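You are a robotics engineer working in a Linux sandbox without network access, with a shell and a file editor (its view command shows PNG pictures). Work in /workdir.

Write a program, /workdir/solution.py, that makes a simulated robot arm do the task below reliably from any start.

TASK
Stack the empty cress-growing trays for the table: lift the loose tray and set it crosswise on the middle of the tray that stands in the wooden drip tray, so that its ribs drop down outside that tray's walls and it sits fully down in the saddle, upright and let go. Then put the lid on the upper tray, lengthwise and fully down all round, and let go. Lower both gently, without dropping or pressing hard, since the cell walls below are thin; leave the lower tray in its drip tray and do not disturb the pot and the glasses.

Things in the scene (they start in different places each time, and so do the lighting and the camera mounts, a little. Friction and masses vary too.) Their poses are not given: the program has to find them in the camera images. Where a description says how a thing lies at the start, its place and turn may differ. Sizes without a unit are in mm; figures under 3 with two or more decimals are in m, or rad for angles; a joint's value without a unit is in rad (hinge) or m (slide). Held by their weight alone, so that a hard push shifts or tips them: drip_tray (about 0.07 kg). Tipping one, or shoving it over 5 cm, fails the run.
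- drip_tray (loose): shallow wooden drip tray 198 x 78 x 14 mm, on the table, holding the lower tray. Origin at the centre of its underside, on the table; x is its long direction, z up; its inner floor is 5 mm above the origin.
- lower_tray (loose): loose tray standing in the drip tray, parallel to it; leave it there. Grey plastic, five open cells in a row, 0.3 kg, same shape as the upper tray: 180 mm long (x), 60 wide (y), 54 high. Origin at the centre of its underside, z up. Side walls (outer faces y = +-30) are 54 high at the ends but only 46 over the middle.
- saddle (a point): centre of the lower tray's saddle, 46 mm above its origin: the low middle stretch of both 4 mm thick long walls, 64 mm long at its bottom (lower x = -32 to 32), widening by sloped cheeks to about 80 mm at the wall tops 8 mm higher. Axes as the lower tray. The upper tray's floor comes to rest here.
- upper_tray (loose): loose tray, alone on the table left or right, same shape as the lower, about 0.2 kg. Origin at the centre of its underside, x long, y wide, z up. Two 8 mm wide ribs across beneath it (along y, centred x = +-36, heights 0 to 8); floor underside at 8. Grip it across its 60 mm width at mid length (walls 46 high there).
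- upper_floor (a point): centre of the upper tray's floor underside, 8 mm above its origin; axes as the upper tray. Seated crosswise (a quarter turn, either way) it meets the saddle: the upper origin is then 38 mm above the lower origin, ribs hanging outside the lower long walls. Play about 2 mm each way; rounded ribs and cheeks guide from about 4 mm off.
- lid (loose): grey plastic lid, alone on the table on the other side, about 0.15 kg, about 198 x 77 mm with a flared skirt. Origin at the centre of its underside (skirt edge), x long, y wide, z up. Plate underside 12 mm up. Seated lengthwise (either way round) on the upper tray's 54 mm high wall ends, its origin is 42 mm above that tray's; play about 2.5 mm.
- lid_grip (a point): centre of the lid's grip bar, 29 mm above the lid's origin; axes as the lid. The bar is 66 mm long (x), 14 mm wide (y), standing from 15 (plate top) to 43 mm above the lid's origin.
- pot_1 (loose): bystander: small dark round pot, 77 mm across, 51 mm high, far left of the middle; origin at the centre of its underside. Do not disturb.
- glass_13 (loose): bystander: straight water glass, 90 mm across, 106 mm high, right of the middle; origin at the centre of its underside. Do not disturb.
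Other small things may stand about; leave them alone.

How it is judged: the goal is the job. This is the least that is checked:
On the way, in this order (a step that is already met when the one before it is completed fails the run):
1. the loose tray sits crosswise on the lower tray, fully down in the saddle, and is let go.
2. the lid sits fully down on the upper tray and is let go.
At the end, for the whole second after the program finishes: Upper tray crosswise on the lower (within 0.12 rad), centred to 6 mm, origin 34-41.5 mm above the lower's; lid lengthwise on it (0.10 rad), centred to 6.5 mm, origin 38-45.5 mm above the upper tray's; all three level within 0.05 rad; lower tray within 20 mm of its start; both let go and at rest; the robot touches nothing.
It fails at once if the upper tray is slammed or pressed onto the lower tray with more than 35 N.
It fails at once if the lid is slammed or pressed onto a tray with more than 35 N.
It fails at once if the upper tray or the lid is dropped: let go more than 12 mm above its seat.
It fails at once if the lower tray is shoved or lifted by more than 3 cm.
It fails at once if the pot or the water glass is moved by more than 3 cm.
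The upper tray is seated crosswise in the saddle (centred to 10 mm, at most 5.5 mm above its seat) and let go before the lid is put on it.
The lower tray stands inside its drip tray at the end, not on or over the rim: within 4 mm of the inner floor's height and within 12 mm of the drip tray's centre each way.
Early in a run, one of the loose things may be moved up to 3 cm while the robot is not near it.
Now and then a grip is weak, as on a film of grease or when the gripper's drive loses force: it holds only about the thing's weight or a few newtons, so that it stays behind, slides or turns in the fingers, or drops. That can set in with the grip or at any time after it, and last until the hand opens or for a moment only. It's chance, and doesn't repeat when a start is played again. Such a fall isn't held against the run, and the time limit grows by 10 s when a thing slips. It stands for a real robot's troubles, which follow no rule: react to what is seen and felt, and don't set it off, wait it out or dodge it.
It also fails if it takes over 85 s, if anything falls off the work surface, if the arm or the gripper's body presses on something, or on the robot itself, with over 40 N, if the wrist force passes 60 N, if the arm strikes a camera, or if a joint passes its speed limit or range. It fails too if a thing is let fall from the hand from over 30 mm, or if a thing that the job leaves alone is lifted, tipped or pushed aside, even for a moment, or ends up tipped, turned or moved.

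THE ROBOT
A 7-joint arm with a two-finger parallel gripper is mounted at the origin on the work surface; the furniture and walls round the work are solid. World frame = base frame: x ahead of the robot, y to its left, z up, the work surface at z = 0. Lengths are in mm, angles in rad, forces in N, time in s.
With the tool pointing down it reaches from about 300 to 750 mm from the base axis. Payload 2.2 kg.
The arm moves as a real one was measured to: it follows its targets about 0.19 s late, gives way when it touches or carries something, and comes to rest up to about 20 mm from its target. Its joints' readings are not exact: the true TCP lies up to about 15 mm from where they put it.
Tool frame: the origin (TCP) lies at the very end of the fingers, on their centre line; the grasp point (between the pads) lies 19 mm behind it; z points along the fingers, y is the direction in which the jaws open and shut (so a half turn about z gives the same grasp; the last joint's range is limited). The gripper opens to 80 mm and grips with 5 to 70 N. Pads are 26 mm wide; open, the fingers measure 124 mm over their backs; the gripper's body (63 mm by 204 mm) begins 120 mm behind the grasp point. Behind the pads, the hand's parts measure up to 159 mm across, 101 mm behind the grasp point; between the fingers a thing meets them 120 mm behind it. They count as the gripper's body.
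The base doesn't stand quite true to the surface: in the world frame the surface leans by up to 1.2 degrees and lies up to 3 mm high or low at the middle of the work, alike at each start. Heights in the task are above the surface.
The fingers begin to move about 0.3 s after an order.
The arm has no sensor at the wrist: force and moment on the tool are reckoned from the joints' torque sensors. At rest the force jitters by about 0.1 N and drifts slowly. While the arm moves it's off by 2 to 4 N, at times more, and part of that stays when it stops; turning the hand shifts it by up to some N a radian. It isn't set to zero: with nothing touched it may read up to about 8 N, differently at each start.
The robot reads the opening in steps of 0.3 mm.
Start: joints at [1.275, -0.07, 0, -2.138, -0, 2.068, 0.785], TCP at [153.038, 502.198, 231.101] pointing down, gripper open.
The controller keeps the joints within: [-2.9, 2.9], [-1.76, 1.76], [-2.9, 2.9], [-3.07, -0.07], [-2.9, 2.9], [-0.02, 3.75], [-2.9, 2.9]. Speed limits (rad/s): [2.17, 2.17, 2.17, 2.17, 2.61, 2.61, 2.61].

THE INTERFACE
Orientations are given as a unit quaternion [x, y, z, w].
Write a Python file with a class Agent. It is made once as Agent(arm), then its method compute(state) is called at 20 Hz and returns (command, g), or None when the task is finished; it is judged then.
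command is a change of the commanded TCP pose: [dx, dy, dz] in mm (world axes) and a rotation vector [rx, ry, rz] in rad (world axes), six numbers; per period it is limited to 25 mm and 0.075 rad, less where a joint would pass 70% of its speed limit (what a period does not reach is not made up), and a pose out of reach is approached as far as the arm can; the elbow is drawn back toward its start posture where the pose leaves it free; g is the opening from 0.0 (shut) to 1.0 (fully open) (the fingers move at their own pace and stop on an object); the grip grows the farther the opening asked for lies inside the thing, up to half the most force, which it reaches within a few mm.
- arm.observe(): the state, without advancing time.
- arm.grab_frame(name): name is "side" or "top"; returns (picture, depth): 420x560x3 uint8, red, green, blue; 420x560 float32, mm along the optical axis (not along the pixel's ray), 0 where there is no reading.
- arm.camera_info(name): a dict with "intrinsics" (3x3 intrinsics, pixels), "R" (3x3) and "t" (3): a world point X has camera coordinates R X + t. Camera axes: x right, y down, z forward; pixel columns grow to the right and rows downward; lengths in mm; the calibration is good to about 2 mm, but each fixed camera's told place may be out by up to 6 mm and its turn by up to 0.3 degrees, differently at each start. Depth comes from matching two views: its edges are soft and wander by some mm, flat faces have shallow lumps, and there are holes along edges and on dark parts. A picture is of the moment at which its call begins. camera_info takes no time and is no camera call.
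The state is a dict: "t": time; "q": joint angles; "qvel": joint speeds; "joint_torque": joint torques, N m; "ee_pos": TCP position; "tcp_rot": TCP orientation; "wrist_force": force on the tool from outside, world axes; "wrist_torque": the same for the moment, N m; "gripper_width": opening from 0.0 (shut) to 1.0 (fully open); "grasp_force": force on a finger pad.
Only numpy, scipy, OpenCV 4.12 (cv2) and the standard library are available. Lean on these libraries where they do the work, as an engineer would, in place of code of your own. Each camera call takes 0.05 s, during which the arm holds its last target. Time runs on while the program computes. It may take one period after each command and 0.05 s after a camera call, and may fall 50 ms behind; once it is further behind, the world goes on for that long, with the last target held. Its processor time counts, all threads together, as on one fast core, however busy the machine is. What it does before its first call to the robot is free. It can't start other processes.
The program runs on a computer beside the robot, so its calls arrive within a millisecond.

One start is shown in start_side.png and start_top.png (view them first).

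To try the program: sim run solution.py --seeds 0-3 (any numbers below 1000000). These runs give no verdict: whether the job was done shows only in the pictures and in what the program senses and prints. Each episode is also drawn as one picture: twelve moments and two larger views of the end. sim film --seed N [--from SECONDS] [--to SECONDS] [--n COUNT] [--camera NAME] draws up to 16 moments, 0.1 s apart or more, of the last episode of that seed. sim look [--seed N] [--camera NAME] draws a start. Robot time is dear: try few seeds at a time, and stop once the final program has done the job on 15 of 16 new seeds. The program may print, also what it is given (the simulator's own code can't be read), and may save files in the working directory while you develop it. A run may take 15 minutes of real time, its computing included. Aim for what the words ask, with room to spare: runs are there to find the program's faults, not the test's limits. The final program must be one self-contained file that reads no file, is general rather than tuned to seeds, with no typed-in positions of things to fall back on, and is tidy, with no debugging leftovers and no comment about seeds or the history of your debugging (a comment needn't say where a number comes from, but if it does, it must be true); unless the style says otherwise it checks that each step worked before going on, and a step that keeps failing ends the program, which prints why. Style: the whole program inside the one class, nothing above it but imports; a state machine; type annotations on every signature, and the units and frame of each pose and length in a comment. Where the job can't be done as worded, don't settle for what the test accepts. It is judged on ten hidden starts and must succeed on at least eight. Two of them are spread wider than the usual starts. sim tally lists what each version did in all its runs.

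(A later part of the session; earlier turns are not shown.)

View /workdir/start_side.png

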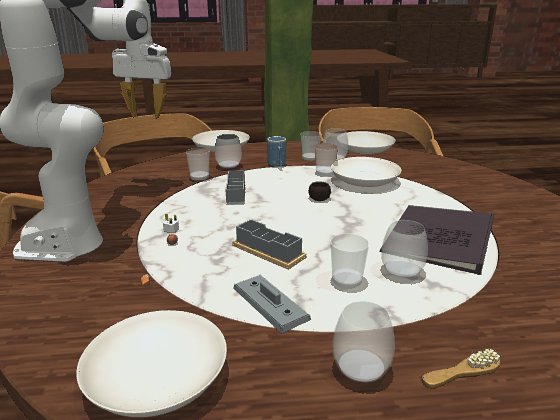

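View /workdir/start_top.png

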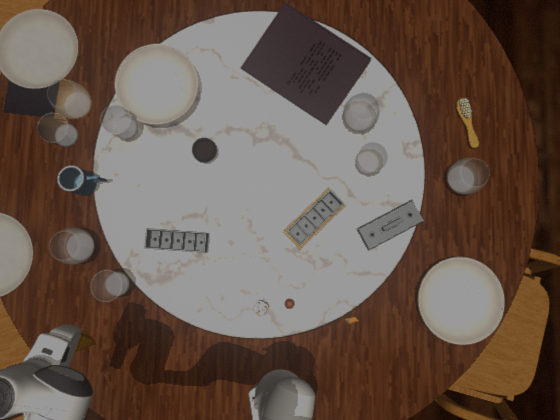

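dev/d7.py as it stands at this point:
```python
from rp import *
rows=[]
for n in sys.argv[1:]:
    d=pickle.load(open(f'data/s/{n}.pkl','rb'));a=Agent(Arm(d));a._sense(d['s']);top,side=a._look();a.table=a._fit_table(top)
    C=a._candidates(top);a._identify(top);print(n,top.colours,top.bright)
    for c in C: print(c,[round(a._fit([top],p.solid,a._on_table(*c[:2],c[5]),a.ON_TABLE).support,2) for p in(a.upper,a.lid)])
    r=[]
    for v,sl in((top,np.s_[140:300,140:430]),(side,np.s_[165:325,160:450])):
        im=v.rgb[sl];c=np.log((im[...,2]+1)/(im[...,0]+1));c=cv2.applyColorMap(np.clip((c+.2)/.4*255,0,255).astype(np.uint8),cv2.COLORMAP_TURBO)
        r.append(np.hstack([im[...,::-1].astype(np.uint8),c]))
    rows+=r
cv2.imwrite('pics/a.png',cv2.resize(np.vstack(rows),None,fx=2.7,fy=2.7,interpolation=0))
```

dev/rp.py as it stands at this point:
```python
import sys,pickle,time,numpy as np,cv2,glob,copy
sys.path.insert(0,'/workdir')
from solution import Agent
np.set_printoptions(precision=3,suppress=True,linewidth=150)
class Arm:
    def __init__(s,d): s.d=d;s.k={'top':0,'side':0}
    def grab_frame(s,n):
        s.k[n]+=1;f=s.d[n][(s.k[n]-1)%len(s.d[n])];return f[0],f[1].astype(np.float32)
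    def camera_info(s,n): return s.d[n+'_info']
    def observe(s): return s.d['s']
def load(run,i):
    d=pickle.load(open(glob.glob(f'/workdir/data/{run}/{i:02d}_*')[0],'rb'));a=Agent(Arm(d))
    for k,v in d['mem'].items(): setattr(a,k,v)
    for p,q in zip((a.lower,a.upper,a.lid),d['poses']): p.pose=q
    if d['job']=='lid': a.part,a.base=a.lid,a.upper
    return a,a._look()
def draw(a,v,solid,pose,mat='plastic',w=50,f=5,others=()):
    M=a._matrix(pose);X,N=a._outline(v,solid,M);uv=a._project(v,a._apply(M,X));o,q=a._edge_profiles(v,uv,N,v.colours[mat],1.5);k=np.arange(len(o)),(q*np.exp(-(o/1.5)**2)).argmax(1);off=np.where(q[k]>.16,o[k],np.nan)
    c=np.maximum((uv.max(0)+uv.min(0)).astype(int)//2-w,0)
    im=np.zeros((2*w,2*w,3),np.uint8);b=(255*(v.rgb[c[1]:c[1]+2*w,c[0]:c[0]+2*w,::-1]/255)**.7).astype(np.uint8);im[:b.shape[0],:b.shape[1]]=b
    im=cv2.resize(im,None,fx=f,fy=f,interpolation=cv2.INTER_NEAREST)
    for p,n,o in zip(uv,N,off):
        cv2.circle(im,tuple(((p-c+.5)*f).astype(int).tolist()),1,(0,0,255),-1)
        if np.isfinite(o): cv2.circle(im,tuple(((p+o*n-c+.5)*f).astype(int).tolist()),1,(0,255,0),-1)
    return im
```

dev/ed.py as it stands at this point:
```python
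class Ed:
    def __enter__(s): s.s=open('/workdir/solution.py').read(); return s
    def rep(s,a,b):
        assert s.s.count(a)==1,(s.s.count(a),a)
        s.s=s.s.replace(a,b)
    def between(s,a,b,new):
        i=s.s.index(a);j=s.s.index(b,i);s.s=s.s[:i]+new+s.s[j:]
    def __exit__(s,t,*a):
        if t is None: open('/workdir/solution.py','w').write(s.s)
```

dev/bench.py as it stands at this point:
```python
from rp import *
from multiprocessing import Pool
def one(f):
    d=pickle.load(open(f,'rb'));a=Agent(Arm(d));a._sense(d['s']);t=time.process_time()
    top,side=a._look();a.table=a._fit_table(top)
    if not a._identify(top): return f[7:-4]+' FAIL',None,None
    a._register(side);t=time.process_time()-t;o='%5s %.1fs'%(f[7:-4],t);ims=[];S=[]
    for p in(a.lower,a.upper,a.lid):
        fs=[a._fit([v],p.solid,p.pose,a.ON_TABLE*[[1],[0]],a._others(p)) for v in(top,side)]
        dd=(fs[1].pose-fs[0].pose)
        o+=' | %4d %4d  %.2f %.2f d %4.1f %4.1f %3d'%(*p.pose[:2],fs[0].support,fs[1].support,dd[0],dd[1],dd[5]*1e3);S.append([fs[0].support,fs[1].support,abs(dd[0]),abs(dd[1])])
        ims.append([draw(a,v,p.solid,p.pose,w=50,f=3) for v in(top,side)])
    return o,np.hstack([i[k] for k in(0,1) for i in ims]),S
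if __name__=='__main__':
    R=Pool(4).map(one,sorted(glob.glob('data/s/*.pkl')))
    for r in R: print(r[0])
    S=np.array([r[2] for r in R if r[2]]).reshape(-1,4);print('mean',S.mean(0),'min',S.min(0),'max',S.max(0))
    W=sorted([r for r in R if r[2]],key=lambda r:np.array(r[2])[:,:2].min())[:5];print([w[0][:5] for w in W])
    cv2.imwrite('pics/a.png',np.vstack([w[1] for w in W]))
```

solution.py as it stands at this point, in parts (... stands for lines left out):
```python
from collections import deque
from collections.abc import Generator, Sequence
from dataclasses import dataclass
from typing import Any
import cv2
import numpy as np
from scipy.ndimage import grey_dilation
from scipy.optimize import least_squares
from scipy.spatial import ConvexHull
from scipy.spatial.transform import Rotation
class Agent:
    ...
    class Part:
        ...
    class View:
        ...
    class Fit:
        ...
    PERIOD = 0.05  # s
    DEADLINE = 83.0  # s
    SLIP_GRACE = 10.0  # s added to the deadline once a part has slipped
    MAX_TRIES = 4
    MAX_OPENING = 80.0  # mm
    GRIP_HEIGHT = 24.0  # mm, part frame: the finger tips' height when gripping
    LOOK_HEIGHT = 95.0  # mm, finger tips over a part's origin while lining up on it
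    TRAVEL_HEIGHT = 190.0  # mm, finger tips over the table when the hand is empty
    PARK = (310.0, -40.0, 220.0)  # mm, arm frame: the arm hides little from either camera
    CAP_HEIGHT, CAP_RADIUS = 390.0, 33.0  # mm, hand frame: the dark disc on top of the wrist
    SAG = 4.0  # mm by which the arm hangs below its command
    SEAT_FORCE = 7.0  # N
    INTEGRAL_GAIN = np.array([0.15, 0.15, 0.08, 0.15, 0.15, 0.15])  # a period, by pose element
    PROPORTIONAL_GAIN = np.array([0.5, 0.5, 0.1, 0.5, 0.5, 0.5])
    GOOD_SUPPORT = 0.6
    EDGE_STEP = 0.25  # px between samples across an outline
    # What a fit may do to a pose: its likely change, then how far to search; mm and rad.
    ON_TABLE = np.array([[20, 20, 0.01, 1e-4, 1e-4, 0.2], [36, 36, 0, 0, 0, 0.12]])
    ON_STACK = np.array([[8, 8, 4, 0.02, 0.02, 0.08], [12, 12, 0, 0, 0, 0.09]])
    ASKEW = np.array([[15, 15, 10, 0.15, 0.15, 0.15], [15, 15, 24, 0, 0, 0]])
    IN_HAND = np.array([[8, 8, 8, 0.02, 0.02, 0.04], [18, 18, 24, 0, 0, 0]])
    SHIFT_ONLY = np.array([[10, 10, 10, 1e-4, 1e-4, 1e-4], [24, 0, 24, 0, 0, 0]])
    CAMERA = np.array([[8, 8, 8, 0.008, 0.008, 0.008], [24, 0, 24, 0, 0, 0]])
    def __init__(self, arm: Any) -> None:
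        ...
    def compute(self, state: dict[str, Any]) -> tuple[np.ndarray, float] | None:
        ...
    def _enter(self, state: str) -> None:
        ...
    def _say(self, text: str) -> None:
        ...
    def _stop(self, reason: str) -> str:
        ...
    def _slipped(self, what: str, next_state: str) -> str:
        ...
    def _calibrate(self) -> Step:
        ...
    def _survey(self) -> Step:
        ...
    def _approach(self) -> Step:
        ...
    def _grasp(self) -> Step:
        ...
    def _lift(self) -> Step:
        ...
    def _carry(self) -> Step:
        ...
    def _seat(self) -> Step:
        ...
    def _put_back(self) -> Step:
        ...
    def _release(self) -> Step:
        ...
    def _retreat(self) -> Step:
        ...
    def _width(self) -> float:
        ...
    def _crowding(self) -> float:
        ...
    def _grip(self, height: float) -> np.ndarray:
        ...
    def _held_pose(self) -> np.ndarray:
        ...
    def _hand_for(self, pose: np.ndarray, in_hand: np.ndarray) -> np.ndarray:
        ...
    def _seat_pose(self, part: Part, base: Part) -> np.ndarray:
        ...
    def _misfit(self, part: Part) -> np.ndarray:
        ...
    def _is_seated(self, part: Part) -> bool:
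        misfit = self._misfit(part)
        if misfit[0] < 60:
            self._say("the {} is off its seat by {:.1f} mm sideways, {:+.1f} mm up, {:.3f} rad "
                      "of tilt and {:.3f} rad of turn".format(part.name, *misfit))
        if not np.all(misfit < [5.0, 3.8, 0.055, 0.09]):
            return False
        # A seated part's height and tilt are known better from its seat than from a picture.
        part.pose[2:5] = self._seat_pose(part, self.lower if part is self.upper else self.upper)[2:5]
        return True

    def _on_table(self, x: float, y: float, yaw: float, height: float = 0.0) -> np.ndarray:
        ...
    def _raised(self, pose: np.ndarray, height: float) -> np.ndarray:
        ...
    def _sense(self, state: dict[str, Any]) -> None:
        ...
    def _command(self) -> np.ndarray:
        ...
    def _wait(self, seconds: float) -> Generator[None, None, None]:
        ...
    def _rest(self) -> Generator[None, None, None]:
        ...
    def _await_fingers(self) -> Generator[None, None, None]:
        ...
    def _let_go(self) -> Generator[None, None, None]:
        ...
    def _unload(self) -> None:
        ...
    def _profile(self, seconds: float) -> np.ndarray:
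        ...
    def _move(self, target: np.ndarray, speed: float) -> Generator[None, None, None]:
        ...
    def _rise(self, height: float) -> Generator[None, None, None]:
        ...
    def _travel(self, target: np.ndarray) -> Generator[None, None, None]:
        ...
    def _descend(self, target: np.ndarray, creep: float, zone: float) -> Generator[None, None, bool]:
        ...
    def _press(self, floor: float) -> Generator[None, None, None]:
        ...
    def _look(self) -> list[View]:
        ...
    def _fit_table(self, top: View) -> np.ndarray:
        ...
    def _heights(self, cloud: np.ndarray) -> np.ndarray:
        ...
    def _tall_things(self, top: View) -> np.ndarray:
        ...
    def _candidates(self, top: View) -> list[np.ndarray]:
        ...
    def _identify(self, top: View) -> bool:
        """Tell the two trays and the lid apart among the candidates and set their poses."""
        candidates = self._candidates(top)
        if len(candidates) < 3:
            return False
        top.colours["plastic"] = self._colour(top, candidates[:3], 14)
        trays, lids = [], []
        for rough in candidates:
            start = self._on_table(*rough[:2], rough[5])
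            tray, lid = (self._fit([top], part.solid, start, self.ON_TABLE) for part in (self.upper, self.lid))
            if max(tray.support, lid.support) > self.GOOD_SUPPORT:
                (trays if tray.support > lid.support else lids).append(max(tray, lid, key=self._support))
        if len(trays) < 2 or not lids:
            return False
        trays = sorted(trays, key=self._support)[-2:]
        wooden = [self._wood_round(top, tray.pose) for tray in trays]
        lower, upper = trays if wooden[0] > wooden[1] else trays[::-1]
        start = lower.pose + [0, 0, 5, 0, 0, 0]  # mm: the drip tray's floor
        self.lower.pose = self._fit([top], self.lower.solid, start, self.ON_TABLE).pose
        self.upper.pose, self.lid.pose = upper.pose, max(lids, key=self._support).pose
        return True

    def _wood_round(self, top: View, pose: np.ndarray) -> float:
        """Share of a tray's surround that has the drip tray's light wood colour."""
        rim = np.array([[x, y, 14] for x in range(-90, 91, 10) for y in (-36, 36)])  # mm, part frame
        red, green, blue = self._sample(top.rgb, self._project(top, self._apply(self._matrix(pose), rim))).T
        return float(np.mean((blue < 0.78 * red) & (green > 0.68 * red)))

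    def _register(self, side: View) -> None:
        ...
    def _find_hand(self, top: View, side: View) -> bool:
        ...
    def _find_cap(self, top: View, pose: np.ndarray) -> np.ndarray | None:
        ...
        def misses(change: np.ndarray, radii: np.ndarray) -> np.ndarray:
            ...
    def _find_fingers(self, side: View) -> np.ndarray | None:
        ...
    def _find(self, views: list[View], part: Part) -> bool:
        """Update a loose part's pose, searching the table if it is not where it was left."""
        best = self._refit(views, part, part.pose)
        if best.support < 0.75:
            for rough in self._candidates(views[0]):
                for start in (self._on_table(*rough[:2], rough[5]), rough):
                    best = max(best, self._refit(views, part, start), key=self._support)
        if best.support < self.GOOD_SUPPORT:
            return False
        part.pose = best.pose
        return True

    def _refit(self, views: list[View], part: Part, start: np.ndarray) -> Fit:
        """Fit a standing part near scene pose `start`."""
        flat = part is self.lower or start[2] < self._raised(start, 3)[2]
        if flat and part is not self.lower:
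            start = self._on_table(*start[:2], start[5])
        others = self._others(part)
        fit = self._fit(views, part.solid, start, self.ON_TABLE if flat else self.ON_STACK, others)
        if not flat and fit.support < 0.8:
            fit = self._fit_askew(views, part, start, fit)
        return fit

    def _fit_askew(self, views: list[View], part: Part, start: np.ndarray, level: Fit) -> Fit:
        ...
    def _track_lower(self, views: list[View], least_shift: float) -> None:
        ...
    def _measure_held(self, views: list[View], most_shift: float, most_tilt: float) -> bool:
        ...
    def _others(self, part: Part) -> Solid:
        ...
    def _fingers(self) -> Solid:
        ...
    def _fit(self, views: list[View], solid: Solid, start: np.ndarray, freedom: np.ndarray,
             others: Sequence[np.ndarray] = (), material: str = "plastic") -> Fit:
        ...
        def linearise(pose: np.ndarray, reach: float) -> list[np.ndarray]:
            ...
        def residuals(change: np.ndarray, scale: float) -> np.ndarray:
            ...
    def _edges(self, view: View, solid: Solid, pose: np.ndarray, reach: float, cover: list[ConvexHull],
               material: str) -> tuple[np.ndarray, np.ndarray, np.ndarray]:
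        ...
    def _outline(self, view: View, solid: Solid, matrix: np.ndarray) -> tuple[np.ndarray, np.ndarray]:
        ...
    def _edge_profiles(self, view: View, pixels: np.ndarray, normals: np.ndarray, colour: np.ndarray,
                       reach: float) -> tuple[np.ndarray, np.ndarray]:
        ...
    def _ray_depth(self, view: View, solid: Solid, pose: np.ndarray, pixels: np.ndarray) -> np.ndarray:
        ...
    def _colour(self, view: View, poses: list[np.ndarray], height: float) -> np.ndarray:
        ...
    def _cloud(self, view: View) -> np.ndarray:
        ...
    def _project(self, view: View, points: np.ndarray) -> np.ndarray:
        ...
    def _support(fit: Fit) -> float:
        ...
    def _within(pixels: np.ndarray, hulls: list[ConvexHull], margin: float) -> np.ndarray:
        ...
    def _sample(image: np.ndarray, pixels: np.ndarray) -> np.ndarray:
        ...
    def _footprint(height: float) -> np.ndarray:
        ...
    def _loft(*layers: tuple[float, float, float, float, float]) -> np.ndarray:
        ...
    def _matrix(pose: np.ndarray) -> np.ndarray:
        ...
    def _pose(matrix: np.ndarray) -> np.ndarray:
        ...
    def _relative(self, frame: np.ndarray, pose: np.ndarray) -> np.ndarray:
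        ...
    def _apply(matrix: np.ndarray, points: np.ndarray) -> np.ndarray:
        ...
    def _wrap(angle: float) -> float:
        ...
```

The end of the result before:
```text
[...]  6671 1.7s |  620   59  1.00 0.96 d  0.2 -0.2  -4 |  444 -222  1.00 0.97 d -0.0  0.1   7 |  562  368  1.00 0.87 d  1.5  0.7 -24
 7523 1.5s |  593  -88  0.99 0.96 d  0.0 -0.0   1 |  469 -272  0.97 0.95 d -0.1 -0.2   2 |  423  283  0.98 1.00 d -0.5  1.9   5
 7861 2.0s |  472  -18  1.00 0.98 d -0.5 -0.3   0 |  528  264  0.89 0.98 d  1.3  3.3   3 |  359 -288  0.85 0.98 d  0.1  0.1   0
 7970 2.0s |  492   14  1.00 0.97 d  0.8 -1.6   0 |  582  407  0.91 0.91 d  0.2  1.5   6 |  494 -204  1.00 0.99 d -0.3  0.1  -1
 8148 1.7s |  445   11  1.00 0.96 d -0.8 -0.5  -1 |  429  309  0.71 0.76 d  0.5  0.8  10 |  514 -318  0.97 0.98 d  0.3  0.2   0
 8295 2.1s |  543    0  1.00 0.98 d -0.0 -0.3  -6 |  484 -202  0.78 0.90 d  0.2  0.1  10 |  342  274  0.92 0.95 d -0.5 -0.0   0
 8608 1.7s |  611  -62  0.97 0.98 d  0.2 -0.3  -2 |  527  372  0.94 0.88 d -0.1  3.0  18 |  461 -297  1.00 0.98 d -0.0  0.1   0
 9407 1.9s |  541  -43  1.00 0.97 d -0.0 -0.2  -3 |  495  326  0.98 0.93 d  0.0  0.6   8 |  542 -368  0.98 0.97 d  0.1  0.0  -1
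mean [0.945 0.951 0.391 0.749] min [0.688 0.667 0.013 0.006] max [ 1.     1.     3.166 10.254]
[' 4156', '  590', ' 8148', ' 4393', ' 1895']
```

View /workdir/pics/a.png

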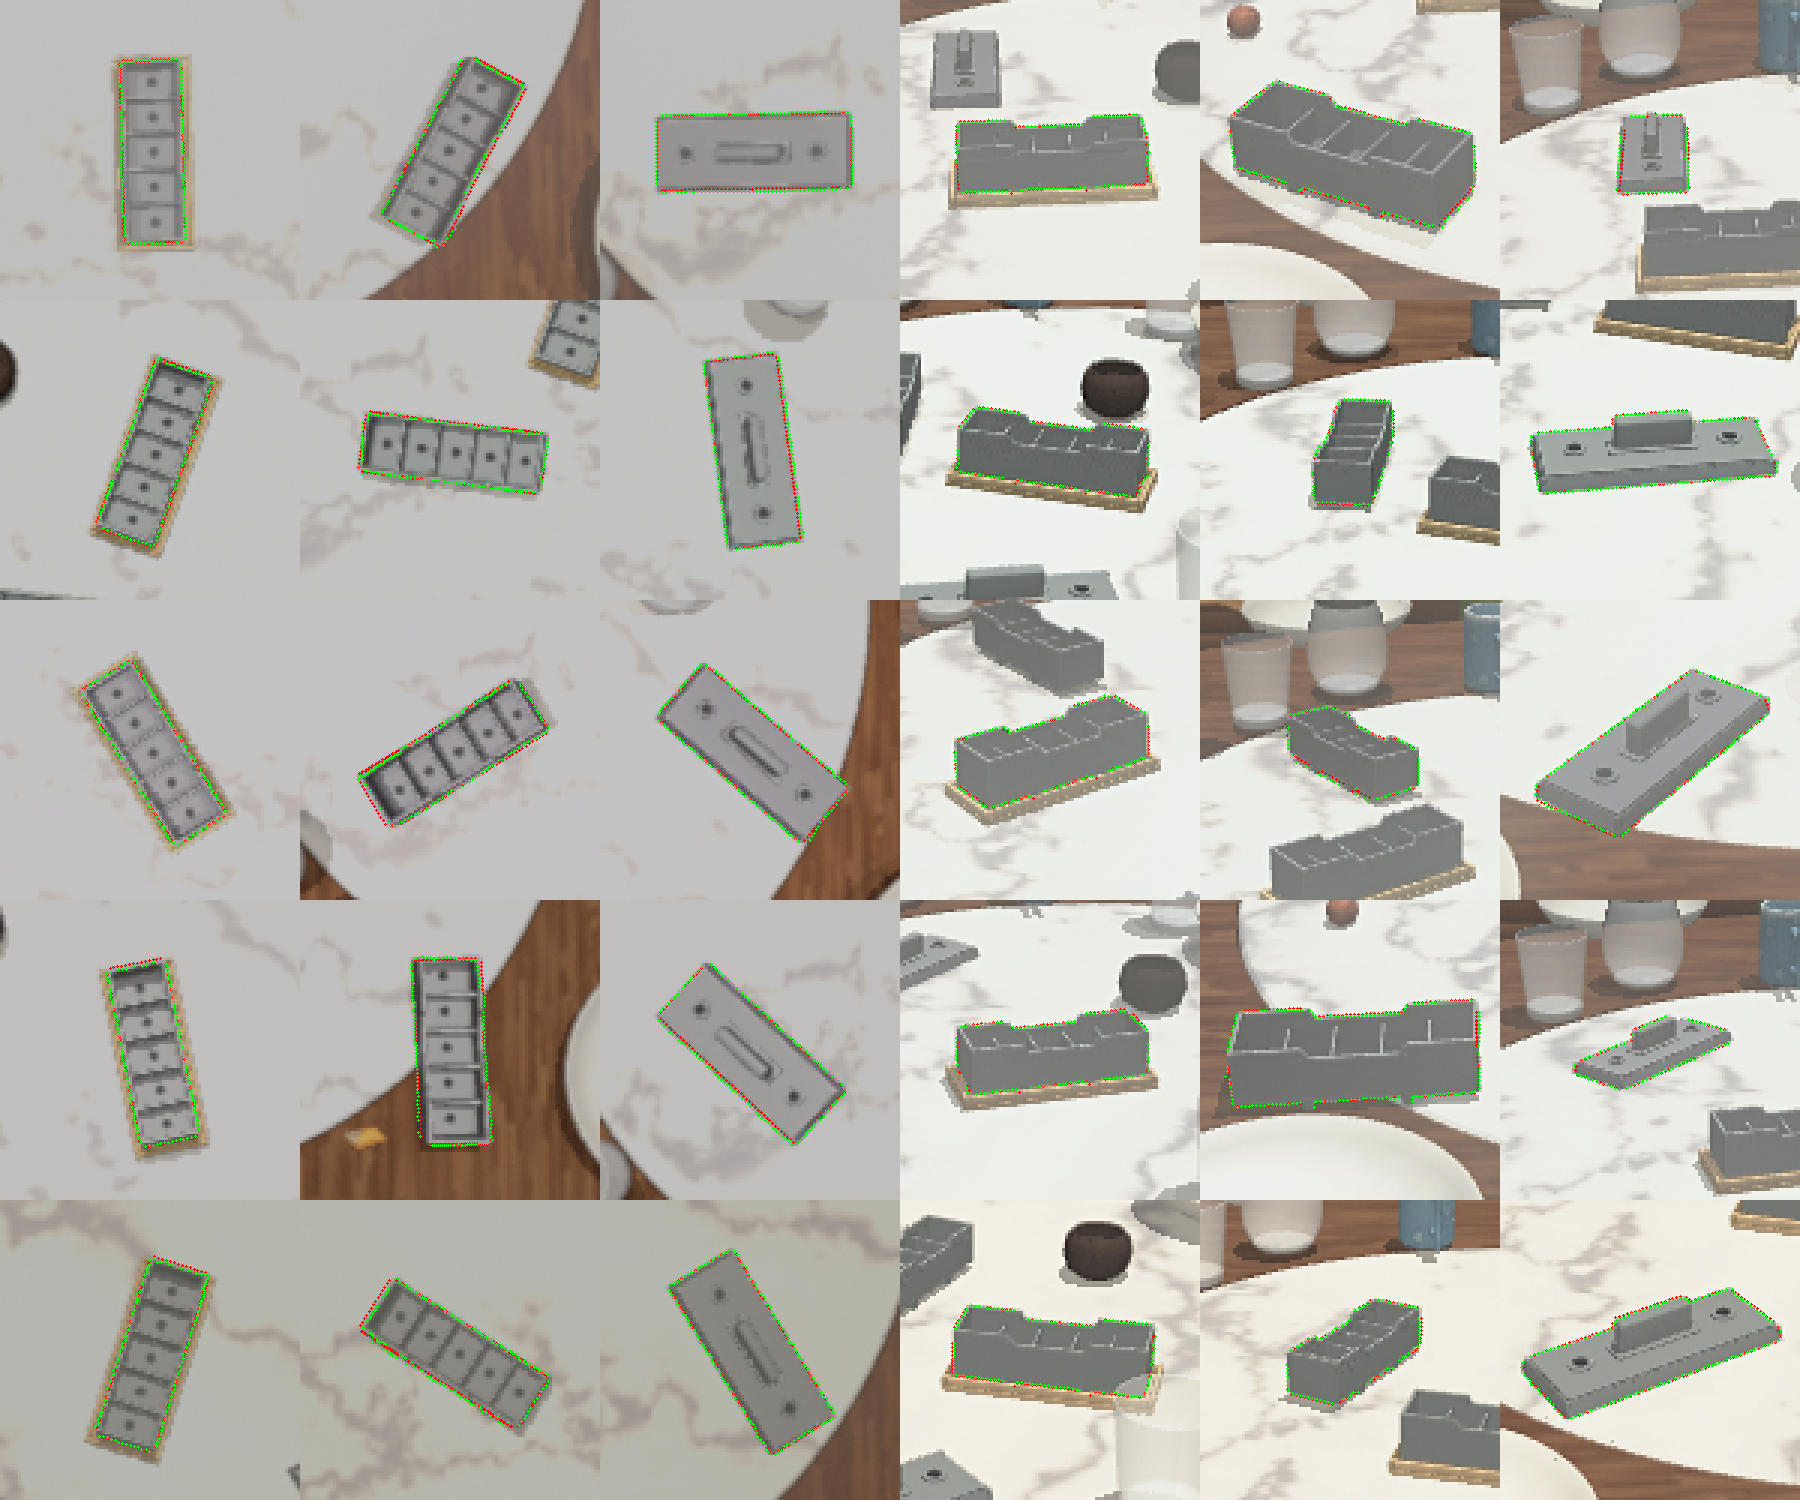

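```bash
cd /workdir; python3 dev/d7.py 3807; cat > dev/d8.py <<'E'
from rp import *
ims=[]
for n in sys.argv[1:]:
    d=pickle.load(open(f'data/s/{n}.pkl','rb'));a=Agent(Arm(d));a._sense(d['s']);top,side=a._look();a.table=a._fit_table(top);a._identify(top);a._register(side)
    ims.append(np.vstack([draw(a,v,a.upper.solid,a.upper.pose,w=40,f=7) for v in(top,side)]))
cv2.imwrite('pics/b.png',np.hstack(ims))
E
python3 dev/d8.py 3985 649 7861
```

View /workdir/pics/b.png

```text
3807 {'plastic': array([0.568, 0.568, 0.596], dtype=float32)} 241.63112
[ 500.446 -211.361    0.254   -0.013    0.006    0.654] [np.float64(0.75), np.float64(0.75)]
[485.4   241.714  -3.099  -0.018  -0.007   2.487] [np.float64(0.57), np.float64(1.0)]
[485.342  90.377   1.367  -0.011   0.003   0.   ] [np.float64(1.0), np.float64(0.42)]
[ 883.022 -205.949    3.608   -0.078    0.514    0.131] [np.float64(0.09), np.float64(0.06)]
[ 893.161 -252.745    2.758   -0.011    0.476    0.   ] [np.float64(0.14), np.float64(0.08)]
[857.904 362.239  -0.062  -0.019  -0.004   2.225] [np.float64(0.16), np.float64(0.11)]
```

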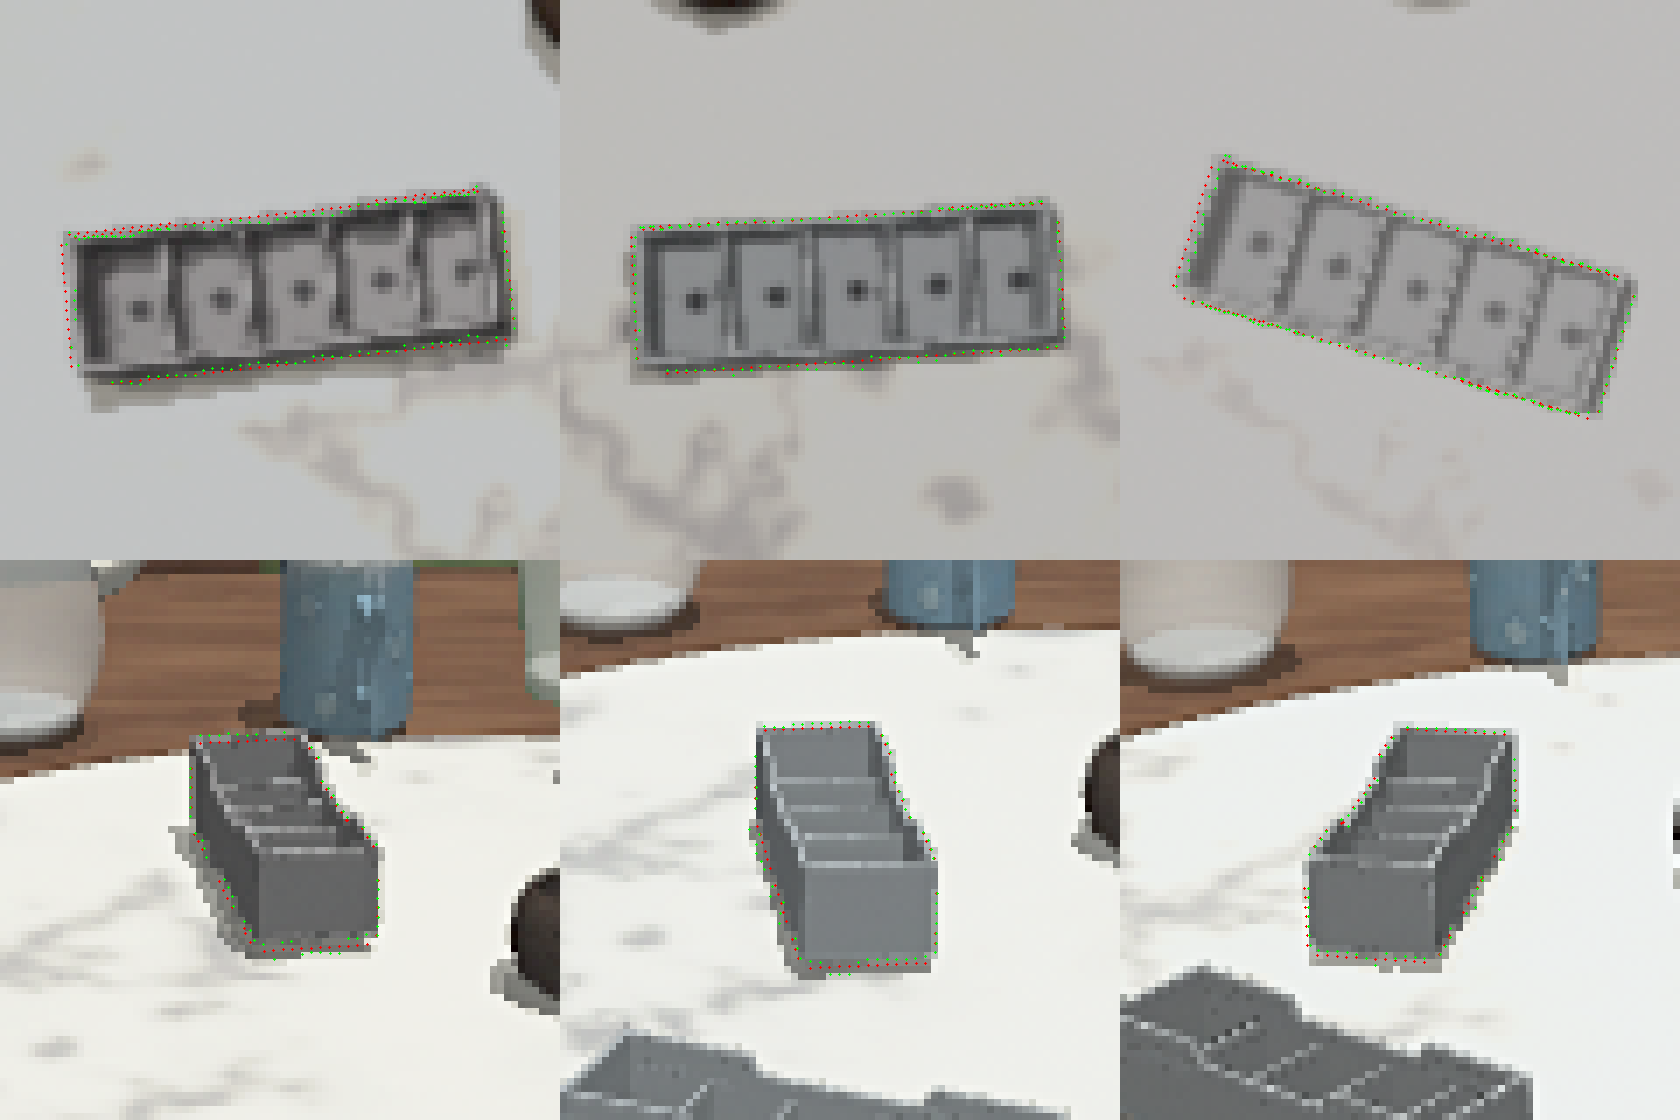

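```bash
cd /workdir/dev; python3 - <<'E'
from ed import Ed
with Ed() as e:
    e.between("            tray, lid = (self._fit([top]","        if len(trays) < 2","""            for part, found in ((self.upper, trays), (self.lid, lids)):
                fit = self._fit([top], part.solid, start, self.ON_TABLE)
                if fit.support > self.GOOD_SUPPORT and self._looks_like(top, part, fit.pose):
                    found.append(fit)
""")
    e.rep("    def _wood_round(",'''    def _looks_like(self, top: View, part: Part, pose: np.ndarray) -> bool:
        """An upright lid is highest along its middle, an upright tray along its sides."""
        levels = []
        for line in ([[x, 0, 40] for x in range(-28, 29, 4)],  # mm, part frame
                     [[x, y, 40] for x in range(-76, 77, 8) for y in (-27, 27)]):
            points = self._apply(self._matrix(pose), np.array(line))
            rise = self._apply(top.extrinsics, points)[:, 2] - self._sample(top.depth, self._project(top, points))
            rise = rise[np.abs(rise) < 60]  # mm; leaves out holes and the arm
            if len(rise) < 5:
                return True
            levels.append(np.median(rise))
        self.dbg = levels[0] - levels[1]
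        return bool((levels[0] - levels[1]) * (1 if part is self.lid else -1) > 4)

    def _wood_round(''')
    e.between("        best = self._refit(views, part, part.pose)\n","    def _refit(",'''        fits = [self._refit(views, part, part.pose)]
        if fits[0].support < 0.7 or not self._looks_like(views[0], part, fits[0].pose):
            for rough in self._candidates(views[0]):
                level = self._on_table(*rough[:2], rough[5])
                if self._looks_like(views[0], part, rough):
                    fits += [self._refit(views, part, start) for start in (level, rough)]
        fits = [fit for fit in fits if fit.support > self.GOOD_SUPPORT and self._looks_like(views[0], part, fit.pose)]
        if fits:
            part.pose = max(fits, key=self._support).pose
        return bool(fits)

''')
    e.rep("GOOD_SUPPORT = 0.6","GOOD_SUPPORT = 0.5")
E
cd ..; python3 - <<'E'
s=open('dev/bench.py').read().replace("        dd=","        a._looks_like(top,p,p.pose);o+=' R%3d'%a.dbg\n        dd=")
open('dev/bench.py','w').write(s)
E
OMP_NUM_THREADS=1 python3 dev/bench.py | awk '{o=$1" "$2; for(i=3;i<=NF;i++) if($i=="R") o=o" "$(i+1); else if ($i ~ /^R-?[0-9]/) o=o" "substr($i,2); print o}' | paste - - - -
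cat > dev/reg.py <<'E'
from rp import *
import os,io,contextlib
from multiprocessing import Pool
def run(r):
    out=[];rows=[]
    for f in sorted(glob.glob(f'data/{r}/[0-9]*')):
        i=int(f.split('/')[-1][:2]);st=f.split('_')[-1][:-4]
        if st=='calibrate' or i>12: continue
        a,v=load(r,i);a.cap_rows=rows;t=time.process_time();F=a._fit;sup=[]
        def g(*x,**k): q=F(*x,**k);sup.append(round(q.support,2));return q
        a._fit=g;o=''
        if st=='survey':
            b=io.StringIO()
            with contextlib.redirect_stdout(b):
                a._rest=lambda:iter(())
                try: next(a._survey())
                except StopIteration as e: o=e.value+' '+a.part.name
            o+=' '+b.getvalue().replace('\n',' ').replace('is off its seat by','').replace(' rad of','')[8:]
        elif st=='approach':
            ok=a._find_hand(*v);q=a._refit(v,a.part,a.part.pose);o=f'{ok} {a.bias[:3].round(1)} {(q.pose-a.part.pose)[[0,1,2,5]].round(2)}'
        else:
            ok=a._measure_held(v,25,.3);l=a.lower.pose.copy();a._track_lower(v,0);o=f'{ok} {a._pose(a.in_hand).round(2)} low {(a.lower.pose-l)[[0,1,5]].round(2)}'
        out.append('%s %2d %-8s %.1fs %s %s'%(r,i,st,time.process_time()-t,np.array(sup),o))
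    return '\n'.join(out)
if __name__=='__main__':
    for o in Pool(4).map(run,sys.argv[1:] or sorted(r for r in os.listdir('data') if r[0]=='r')): print(o)
E
OMP_NUM_THREADS=1 python3 dev/reg.py
```

```text
1400 2.5s -14 -13 27	1651 1.7s -9 -11 27	1895 1.9s -10 -10 27	2036 2.4s -13 -15 30
2220 1.8s -15 -16 28	2931 1.9s -11 -18 25	3004 2.7s -13 -11 24	3245 2.1s -14 -10 25
3347 1.8s -10 -8 23	3359 2.6s -11 -21 25	350 1.6s -14 -12 26	3807 1.9s -13 -15 26
3921 1.9s -14 -20 26	3985 2.0s -13 -16 29	4156 2.0s -13 -14 25	4393 1.9s -10 -21 26
4494 1.9s -11 -14 27	4650 1.8s -10 -17 24	5352 2.1s -10 -19 26	5441 1.9s -15 -9 24
560 1.8s -12 -15 24	590 1.9s -14 -9 26	6203 1.9s -9 -11 23	6436 1.8s -12 -13 24
649 1.8s -14 -14 30	6671 1.9s -12 -18 19	7523 2.0s -12 -14 25	7861 1.8s -9 -10 26
7970 1.8s -10 -20 26	8148 1.9s -9 -14 26	8295 2.0s -9 -21 25	8608 1.9s -9 -17 23
9407 2.3s -16 -16 26	mean [0.944	[' 4156',	
r1400  1 survey   1.0s [0.88 0.89 0.99 1.   0.88] approach upper tray 
r1400  2 approach 0.3s [0.84 0.83 1.  ] True [0.  7.4 0.7] [-0.12  0.08  0.13 -0.  ]
r1400  3 lift     0.3s [0.99 0.99] True [  0.59   1.33 -22.87   0.01   0.    -0.  ] low [ 0.   -0.02  0.  ]
r1400  4 carry    0.2s [0.82 0.98] True [ -1.     6.25 -32.28   0.01   0.01  -0.  ] low [ 0.41  0.04 -0.  ]
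r1400  5 survey   0.8s [0.86 0.86 0.99 1.   0.84] approach lid  the upper tray  1.5 mm sideways, -0.9 mm up, 0.013 tilt and 0.002 turn 
r1400  6 approach 0.3s [1.   1.   0.99] True [-9.9  0.4 -0.3] [-0.12  0.11  0.   -0.  ]
r1400  7 lift     0.2s [1.   0.99] True [ -0.94   1.14 -22.07   0.     0.     0.01] low [-0.01 -0.   -0.  ]
r1400  8 carry    0.2s [0.95 0.99] True [  6.87  -1.9  -18.39   0.     0.     0.01] low [0.34 0.23 0.  ]
r1400  9 survey   0.5s [0.85 0.86 0.99 1.  ] done lid  the lid  2.0 mm sideways, +0.8 mm up, 0.002 tilt and 0.002 turn  45.4 s  finished: tray and lid are seated 
r2036  1 survey   0.9s [0.85 0.85 0.89 0.96 0.71] approach upper tray 
r2036  2 approach 0.3s [0.84 0.84 0.96] True [-0.5 15.   1.7] [ 0.24 -0.15  0.1  -0.  ]
r2036  3 lift     0.3s [0.96 0.85] True [ -2.35  -0.06 -21.18  -0.     0.01  -0.  ] low [-0.25 -0.11 -0.  ]
r2036  4 carry    0.9s [0.78 0.8  0.56 0.65 0.56 0.6  0.96] True [ -9.5    4.42 -20.19  -0.     0.02  -0.  ] low [0.75 2.64 0.  ]
r2036  5 survey   0.8s [0.84 0.85 0.9  0.96 0.82] approach lid  the upper tray  1.4 mm sideways, -0.5 mm up, 0.018 tilt and 0.008 turn 
r2036  6 approach 0.2s [0.97 1.   0.91] True [-7.7  0.5  1.8] [ 0.13  0.52 -0.   -0.01]
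r2036  7 lift     0.2s [0.95 0.9 ] True [ -0.26  -0.13 -21.53  -0.     0.    -0.01] low [-0.02 -0.05 -0.  ]
r2036  8 carry    0.2s [0.94 0.92] True [  8.01   1.74 -22.08  -0.    -0.01  -0.  ] low [ 0.37  2.72 -0.01]
r2036  9 survey   0.6s [0.84 0.84 0.89 0.99] done lid  the lid  1.4 mm sideways, +1.5 mm up, 0.007 tilt and 0.007 turn  44.7 s  finished: tray and lid are seated 
r3004  1 survey   1.0s [0.83 0.83 0.98 0.99 0.98] approach upper tray 
r3004  2 approach 0.3s [0.82 0.82 0.98] True [ 2.4 11.1  3.3] [ 0.1   0.44 -0.17 -0.  ]
r3004  3 lift     0.3s [0.99 1.  ] True [  5.69  -0.85 -24.4   -0.    -0.01  -0.  ] low [0.03 0.02 0.  ]
r3004  4 carry    0.2s [1.   0.96] True [  0.74   2.83 -21.12   0.     0.     0.01] low [-0.03  0.18 -0.01]
r3004  5 survey   0.8s [0.87 0.86 0.98 0.99 1.  ] approach lid  the upper tray  0.5 mm sideways, -0.2 mm up, 0.014 tilt and 0.012 turn 
r3004  6 approach 0.4s [0.88 0.88 0.97] True [-5.1  2.4  5.9] [-0.18  0.03  0.    0.  ]
r3004  7 lift     0.2s [0.96 0.98] True [  0.61  -1.19 -20.91   0.    -0.01  -0.  ] low [ 0.03 -0.03  0.  ]
r3004  8 carry    0.2s [0.96 0.97] True [  8.93   1.12 -22.09   0.    -0.     0.01] low [ 0.1   0.26 -0.  ]
r3004  9 survey   0.5s [0.85 0.85 0.98 1.  ] done lid  the lid  0.9 mm sideways, +0.0 mm up, 0.002 tilt and 0.011 turn  47.7 s  finished: tray and lid are seated 
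r350  1 survey   1.0s [0.88 0.88 0.97 0.98 0.92] approach upper tray 
r350  2 approach 0.3s [0.68 0.73 0.97] True [-7.3  5.8 -1.4] [ 0.22  0.5  -0.02 -0.01]
r350  3 lift     0.4s [1.   0.97] True [ -0.18  -0.12 -22.24   0.     0.     0.01] low [ 0.17 -0.26  0.  ]
r350  4 carry    0.2s [0.96 0.98] True [  6.95  -0.48 -21.7    0.    -0.01   0.01] low [ 0.02  0.01 -0.01]
r350  5 survey   0.7s [0.87 0.87 0.93 0.98 0.93] approach lid  the upper tray  1.5 mm sideways, -0.5 mm up, 0.011 tilt and 0.006 turn 
r350  6 approach 0.3s [0.8  0.8  0.94] True [ 2.9  9.9 -1.3] [ 0.06  0.36  0.   -0.  ]
r350  7 survey   0.6s [0.98 0.98 0.96 0.98 0.97] approach lid  the upper tray  1.5 mm sideways, -0.6 mm up, 0.011 tilt and 0.005 turn 
r350  8 approach 0.2s [0.93 0.93 0.98] True [ 2.9  9.5 -0.5] [ 0.05  0.44  0.   -0.  ]
r350  9 survey   0.6s [0.99 0.99 0.95 0.98 0.98] approach lid  the upper tray  1.5 mm sideways, -0.6 mm up, 0.012 tilt and 0.004 turn 
r350 10 approach 0.3s [0.86 0.88 0.97] True [ 2.9  9.6 -0.6] [ 0.07  0.47 -0.   -0.  ]
r350 11 survey   0.7s [0.99 0.99 0.94 0.98 0.98] approach lid  the upper tray  1.5 mm sideways, -0.6 mm up, 0.011 tilt and 0.005 turn 
r350 12 approach 0.3s [0.88 0.9  0.97] True [ 2.9  9.6 -0.6] [ 0.04  0.44  0.   -0.  ]

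r5352  1 survey   0.8s [0.78 0.8  0.98 0.92 0.9 ] approach upper tray 
r5352  2 approach 0.3s [0.9  0.87 0.9 ] True [-1.6  8.8  0.5] [-0.13  0.38 -0.09  0.  ]
r5352  3 lift     0.3s [0.92 0.98] True [ -0.39  -0.73 -22.11  -0.01   0.     0.  ] low [-0.09  0.01 -0.  ]
r5352  4 carry    0.2s [0.88 0.97] True [  2.88  -6.22 -21.    -0.01   0.     0.02] low [ 0.01  0.61 -0.01]
r5352  5 survey   1.5s [0.82 0.82 0.98 0.92 0.72 0.71 0.72 0.73 0.69 0.69] approach lid  the upper tray  2.8 mm sideways, +0.4 mm up, 0.009 tilt and 0.015 turn 
r5352  6 approach 0.4s [0.78 0.79 0.86] True [-5.2  7.1  2.9] [-1.66 -0.13  1.18  0.01]
r5352  7 lift     0.2s [0.82 0.95] True [  0.77  -2.63 -22.55   0.    -0.01   0.01] low [ 0.18  0.38 -0.  ]
r5352  8 carry    1.0s [0.76 0.78 0.78 0.77 0.61 0.68 0.97] True [  0.05  -2.52 -17.85   0.01  -0.     0.02] low [ 0.15  0.52 -0.  ]
r5352  9 survey   1.3s [0.83 0.83 0.99 0.91 0.75 0.75 0.71 0.71 0.77 0.73] approach lid  the upper tray  1.0 mm sideways, +0.6 mm up, 0.004 tilt and 0.024 turn 
r5352 10 approach 0.3s [0.89 0.89 0.89] True [-8.   1.7  3.9] [ 0.   -0.06  0.    0.01]
r5352 11 lift     0.3s [0.92 0.98] True [  0.52   0.19 -21.4   -0.     0.    -3.14] low [0.28 0.08 0.  ]
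r5352 12 carry    0.3s [1.   0.97] True [ -3.48   2.38 -20.98   0.    -0.    -3.14] low [0.25 0.48 0.  ]
r5441  1 survey   0.8s [0.85 0.87 1.   0.97 0.92] approach upper tray 
r5441  2 approach 0.3s [0.87 0.89 0.92] True [-6.9  8.2 -3. ] [-0.02  1.5   0.    0.01]
r5441  3 lift     0.3s [0.96 0.98] True [  0.16   0.7  -22.05   0.     0.    -0.  ] low [ 0.05 -0.01 -0.  ]
r5441  4 carry    0.2s [0.96 0.9 ] True [  4.7   -0.17 -22.19   0.    -0.01   0.  ] low [0.81 0.92 0.  ]
r5441  5 survey   0.8s [0.85 0.85 0.99 0.97 0.84] approach lid  the upper tray  1.0 mm sideways, +0.4 mm up, 0.005 tilt and 0.005 turn 
r5441  6 approach 0.3s [0.9  0.91 0.93] True [-1.7 12.5 -4.5] [-0.17  0.28  0.    0.  ]
r5441  7 lift     0.2s [0.95 0.98] True [  0.18  -0.87 -21.93   0.01   0.    -3.14] low [-0.06 -0.01 -0.  ]
r5441  8 carry    0.2s [0.98 0.93] True [  0.38   2.75 -20.49   0.01  -0.02  -3.14] low [ 0.58  0.67 -0.  ]
r5441  9 survey   0.5s [0.87 0.87 0.98 0.95] done lid  the lid  0.9 mm sideways, +0.7 mm up, 0.003 tilt and 0.009 turn  44.7 s  finished: tray and lid are seated 
r6436  1 survey   0.9s [0.75 0.76 0.94 0.98 0.7 ] approach upper tray 
r6436  2 approach 0.4s [0.73 0.73 0.94] True [-11.5   4.9  -4.7] [-0.66  0.55 -0.15  0.  ]
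r6436  3 lift     0.3s [0.99 0.94] True [ -0.67   2.4  -42.92   0.     0.    -0.  ] low [ 0.04 -0.05 -0.  ]
r6436  4 survey   3.4s [0.77 0.76 0.94 0.98 0.69 0.69 0.69 0.   0.   0.   0.15 0.04 0.3  0.06 0.1  0.1  0.1  0.14 0.12 0.15 0.13] approach upper tray 
r6436  5 approach 0.4s [0.73 0.73 0.95] True [-11.4   5.2  -5.2] [-0.61  0.36 -0.1   0.  ]
r6436  6 lift     0.2s [0.95 0.94] True [ -0.01   2.1  -21.53   0.01  -0.     0.  ] low [ 0.06 -0.06 -0.  ]
r6436  7 carry    0.9s [0.76 0.82 0.81 0.75 0.75 0.43 0.98] True [  7.49   1.32 -24.28   0.01  -0.02   0.01] low [ 0.19 -0.06 -0.  ]
r6436  8 survey   0.7s [0.68 0.7  0.92 0.98 0.84] approach lid  the upper tray  0.7 mm sideways, -0.2 mm up, 0.007 tilt and 0.001 turn 
r6436  9 approach 0.4s [0.64 0.64 1.  ] True [-5.5 12.1 -6.7] [ 0.17 -0.01  0.    0.  ]
r6436 10 lift     0.3s [1.   0.91] True [ -5.74   0.63 -19.43   0.     0.01   0.  ] low [-0.04  0.   -0.  ]
r6436 11 carry    0.3s [1.   0.99] True [ -2.15   2.51 -22.36   0.     0.02  -0.  ] low [ 0.22 -0.06 -0.  ]
r6436 12 survey   0.5s [0.73 0.72 0.92 0.99] done lid  the lid  0.6 mm sideways, -0.3 mm up, 0.002 tilt and 0.008 turn  60.1 s  finished: tray and lid are seated 
r9407  1 survey   1.0s [0.88 0.87 0.99 0.97 0.96] approach upper tray 
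r9407  2 approach 0.4s [0.78 0.8  0.96] True [-13.1  12.   -3.8] [0.18 0.84 0.2  0.01]
r9407  3 lift     0.3s [1.   0.99] True [ -0.69   2.23 -21.54   0.     0.     0.01] low [-0.03 -0.01 -0.  ]
r9407  4 carry    0.3s [0.98 0.97] True [  1.85  -6.38 -21.36   0.01  -0.02  -0.  ] low [-0.22  0.01 -0.01]
r9407  5 survey   1.0s [0.86 0.87 1.   0.97 1.  ] approach lid  the upper tray  1.5 mm sideways, +0.4 mm up, 0.013 tilt and 0.004 turn 
r9407  6 approach 0.4s [0.98 0.98 0.97] True [-1.6 18.5 -6. ] [ 0.2   0.12  0.   -0.  ]
r9407  7 lift     0.3s [0.96 0.99] True [ -0.99   0.16 -22.24   0.01   0.01   0.  ] low [-0.02 -0.05 -0.  ]
r9407  8 carry    0.2s [0.93 0.99] True [ -2.36  -6.52 -19.75   0.     0.02  -0.02] low [-0.23 -0.13 -0.01]
r9407  9 survey   0.6s [0.84 0.83 0.99 1.  ] done lid  the lid  1.5 mm sideways, +0.2 mm up, 0.006 tilt and 0.023 turn  45.6 s  finished: tray and lid are seated
```

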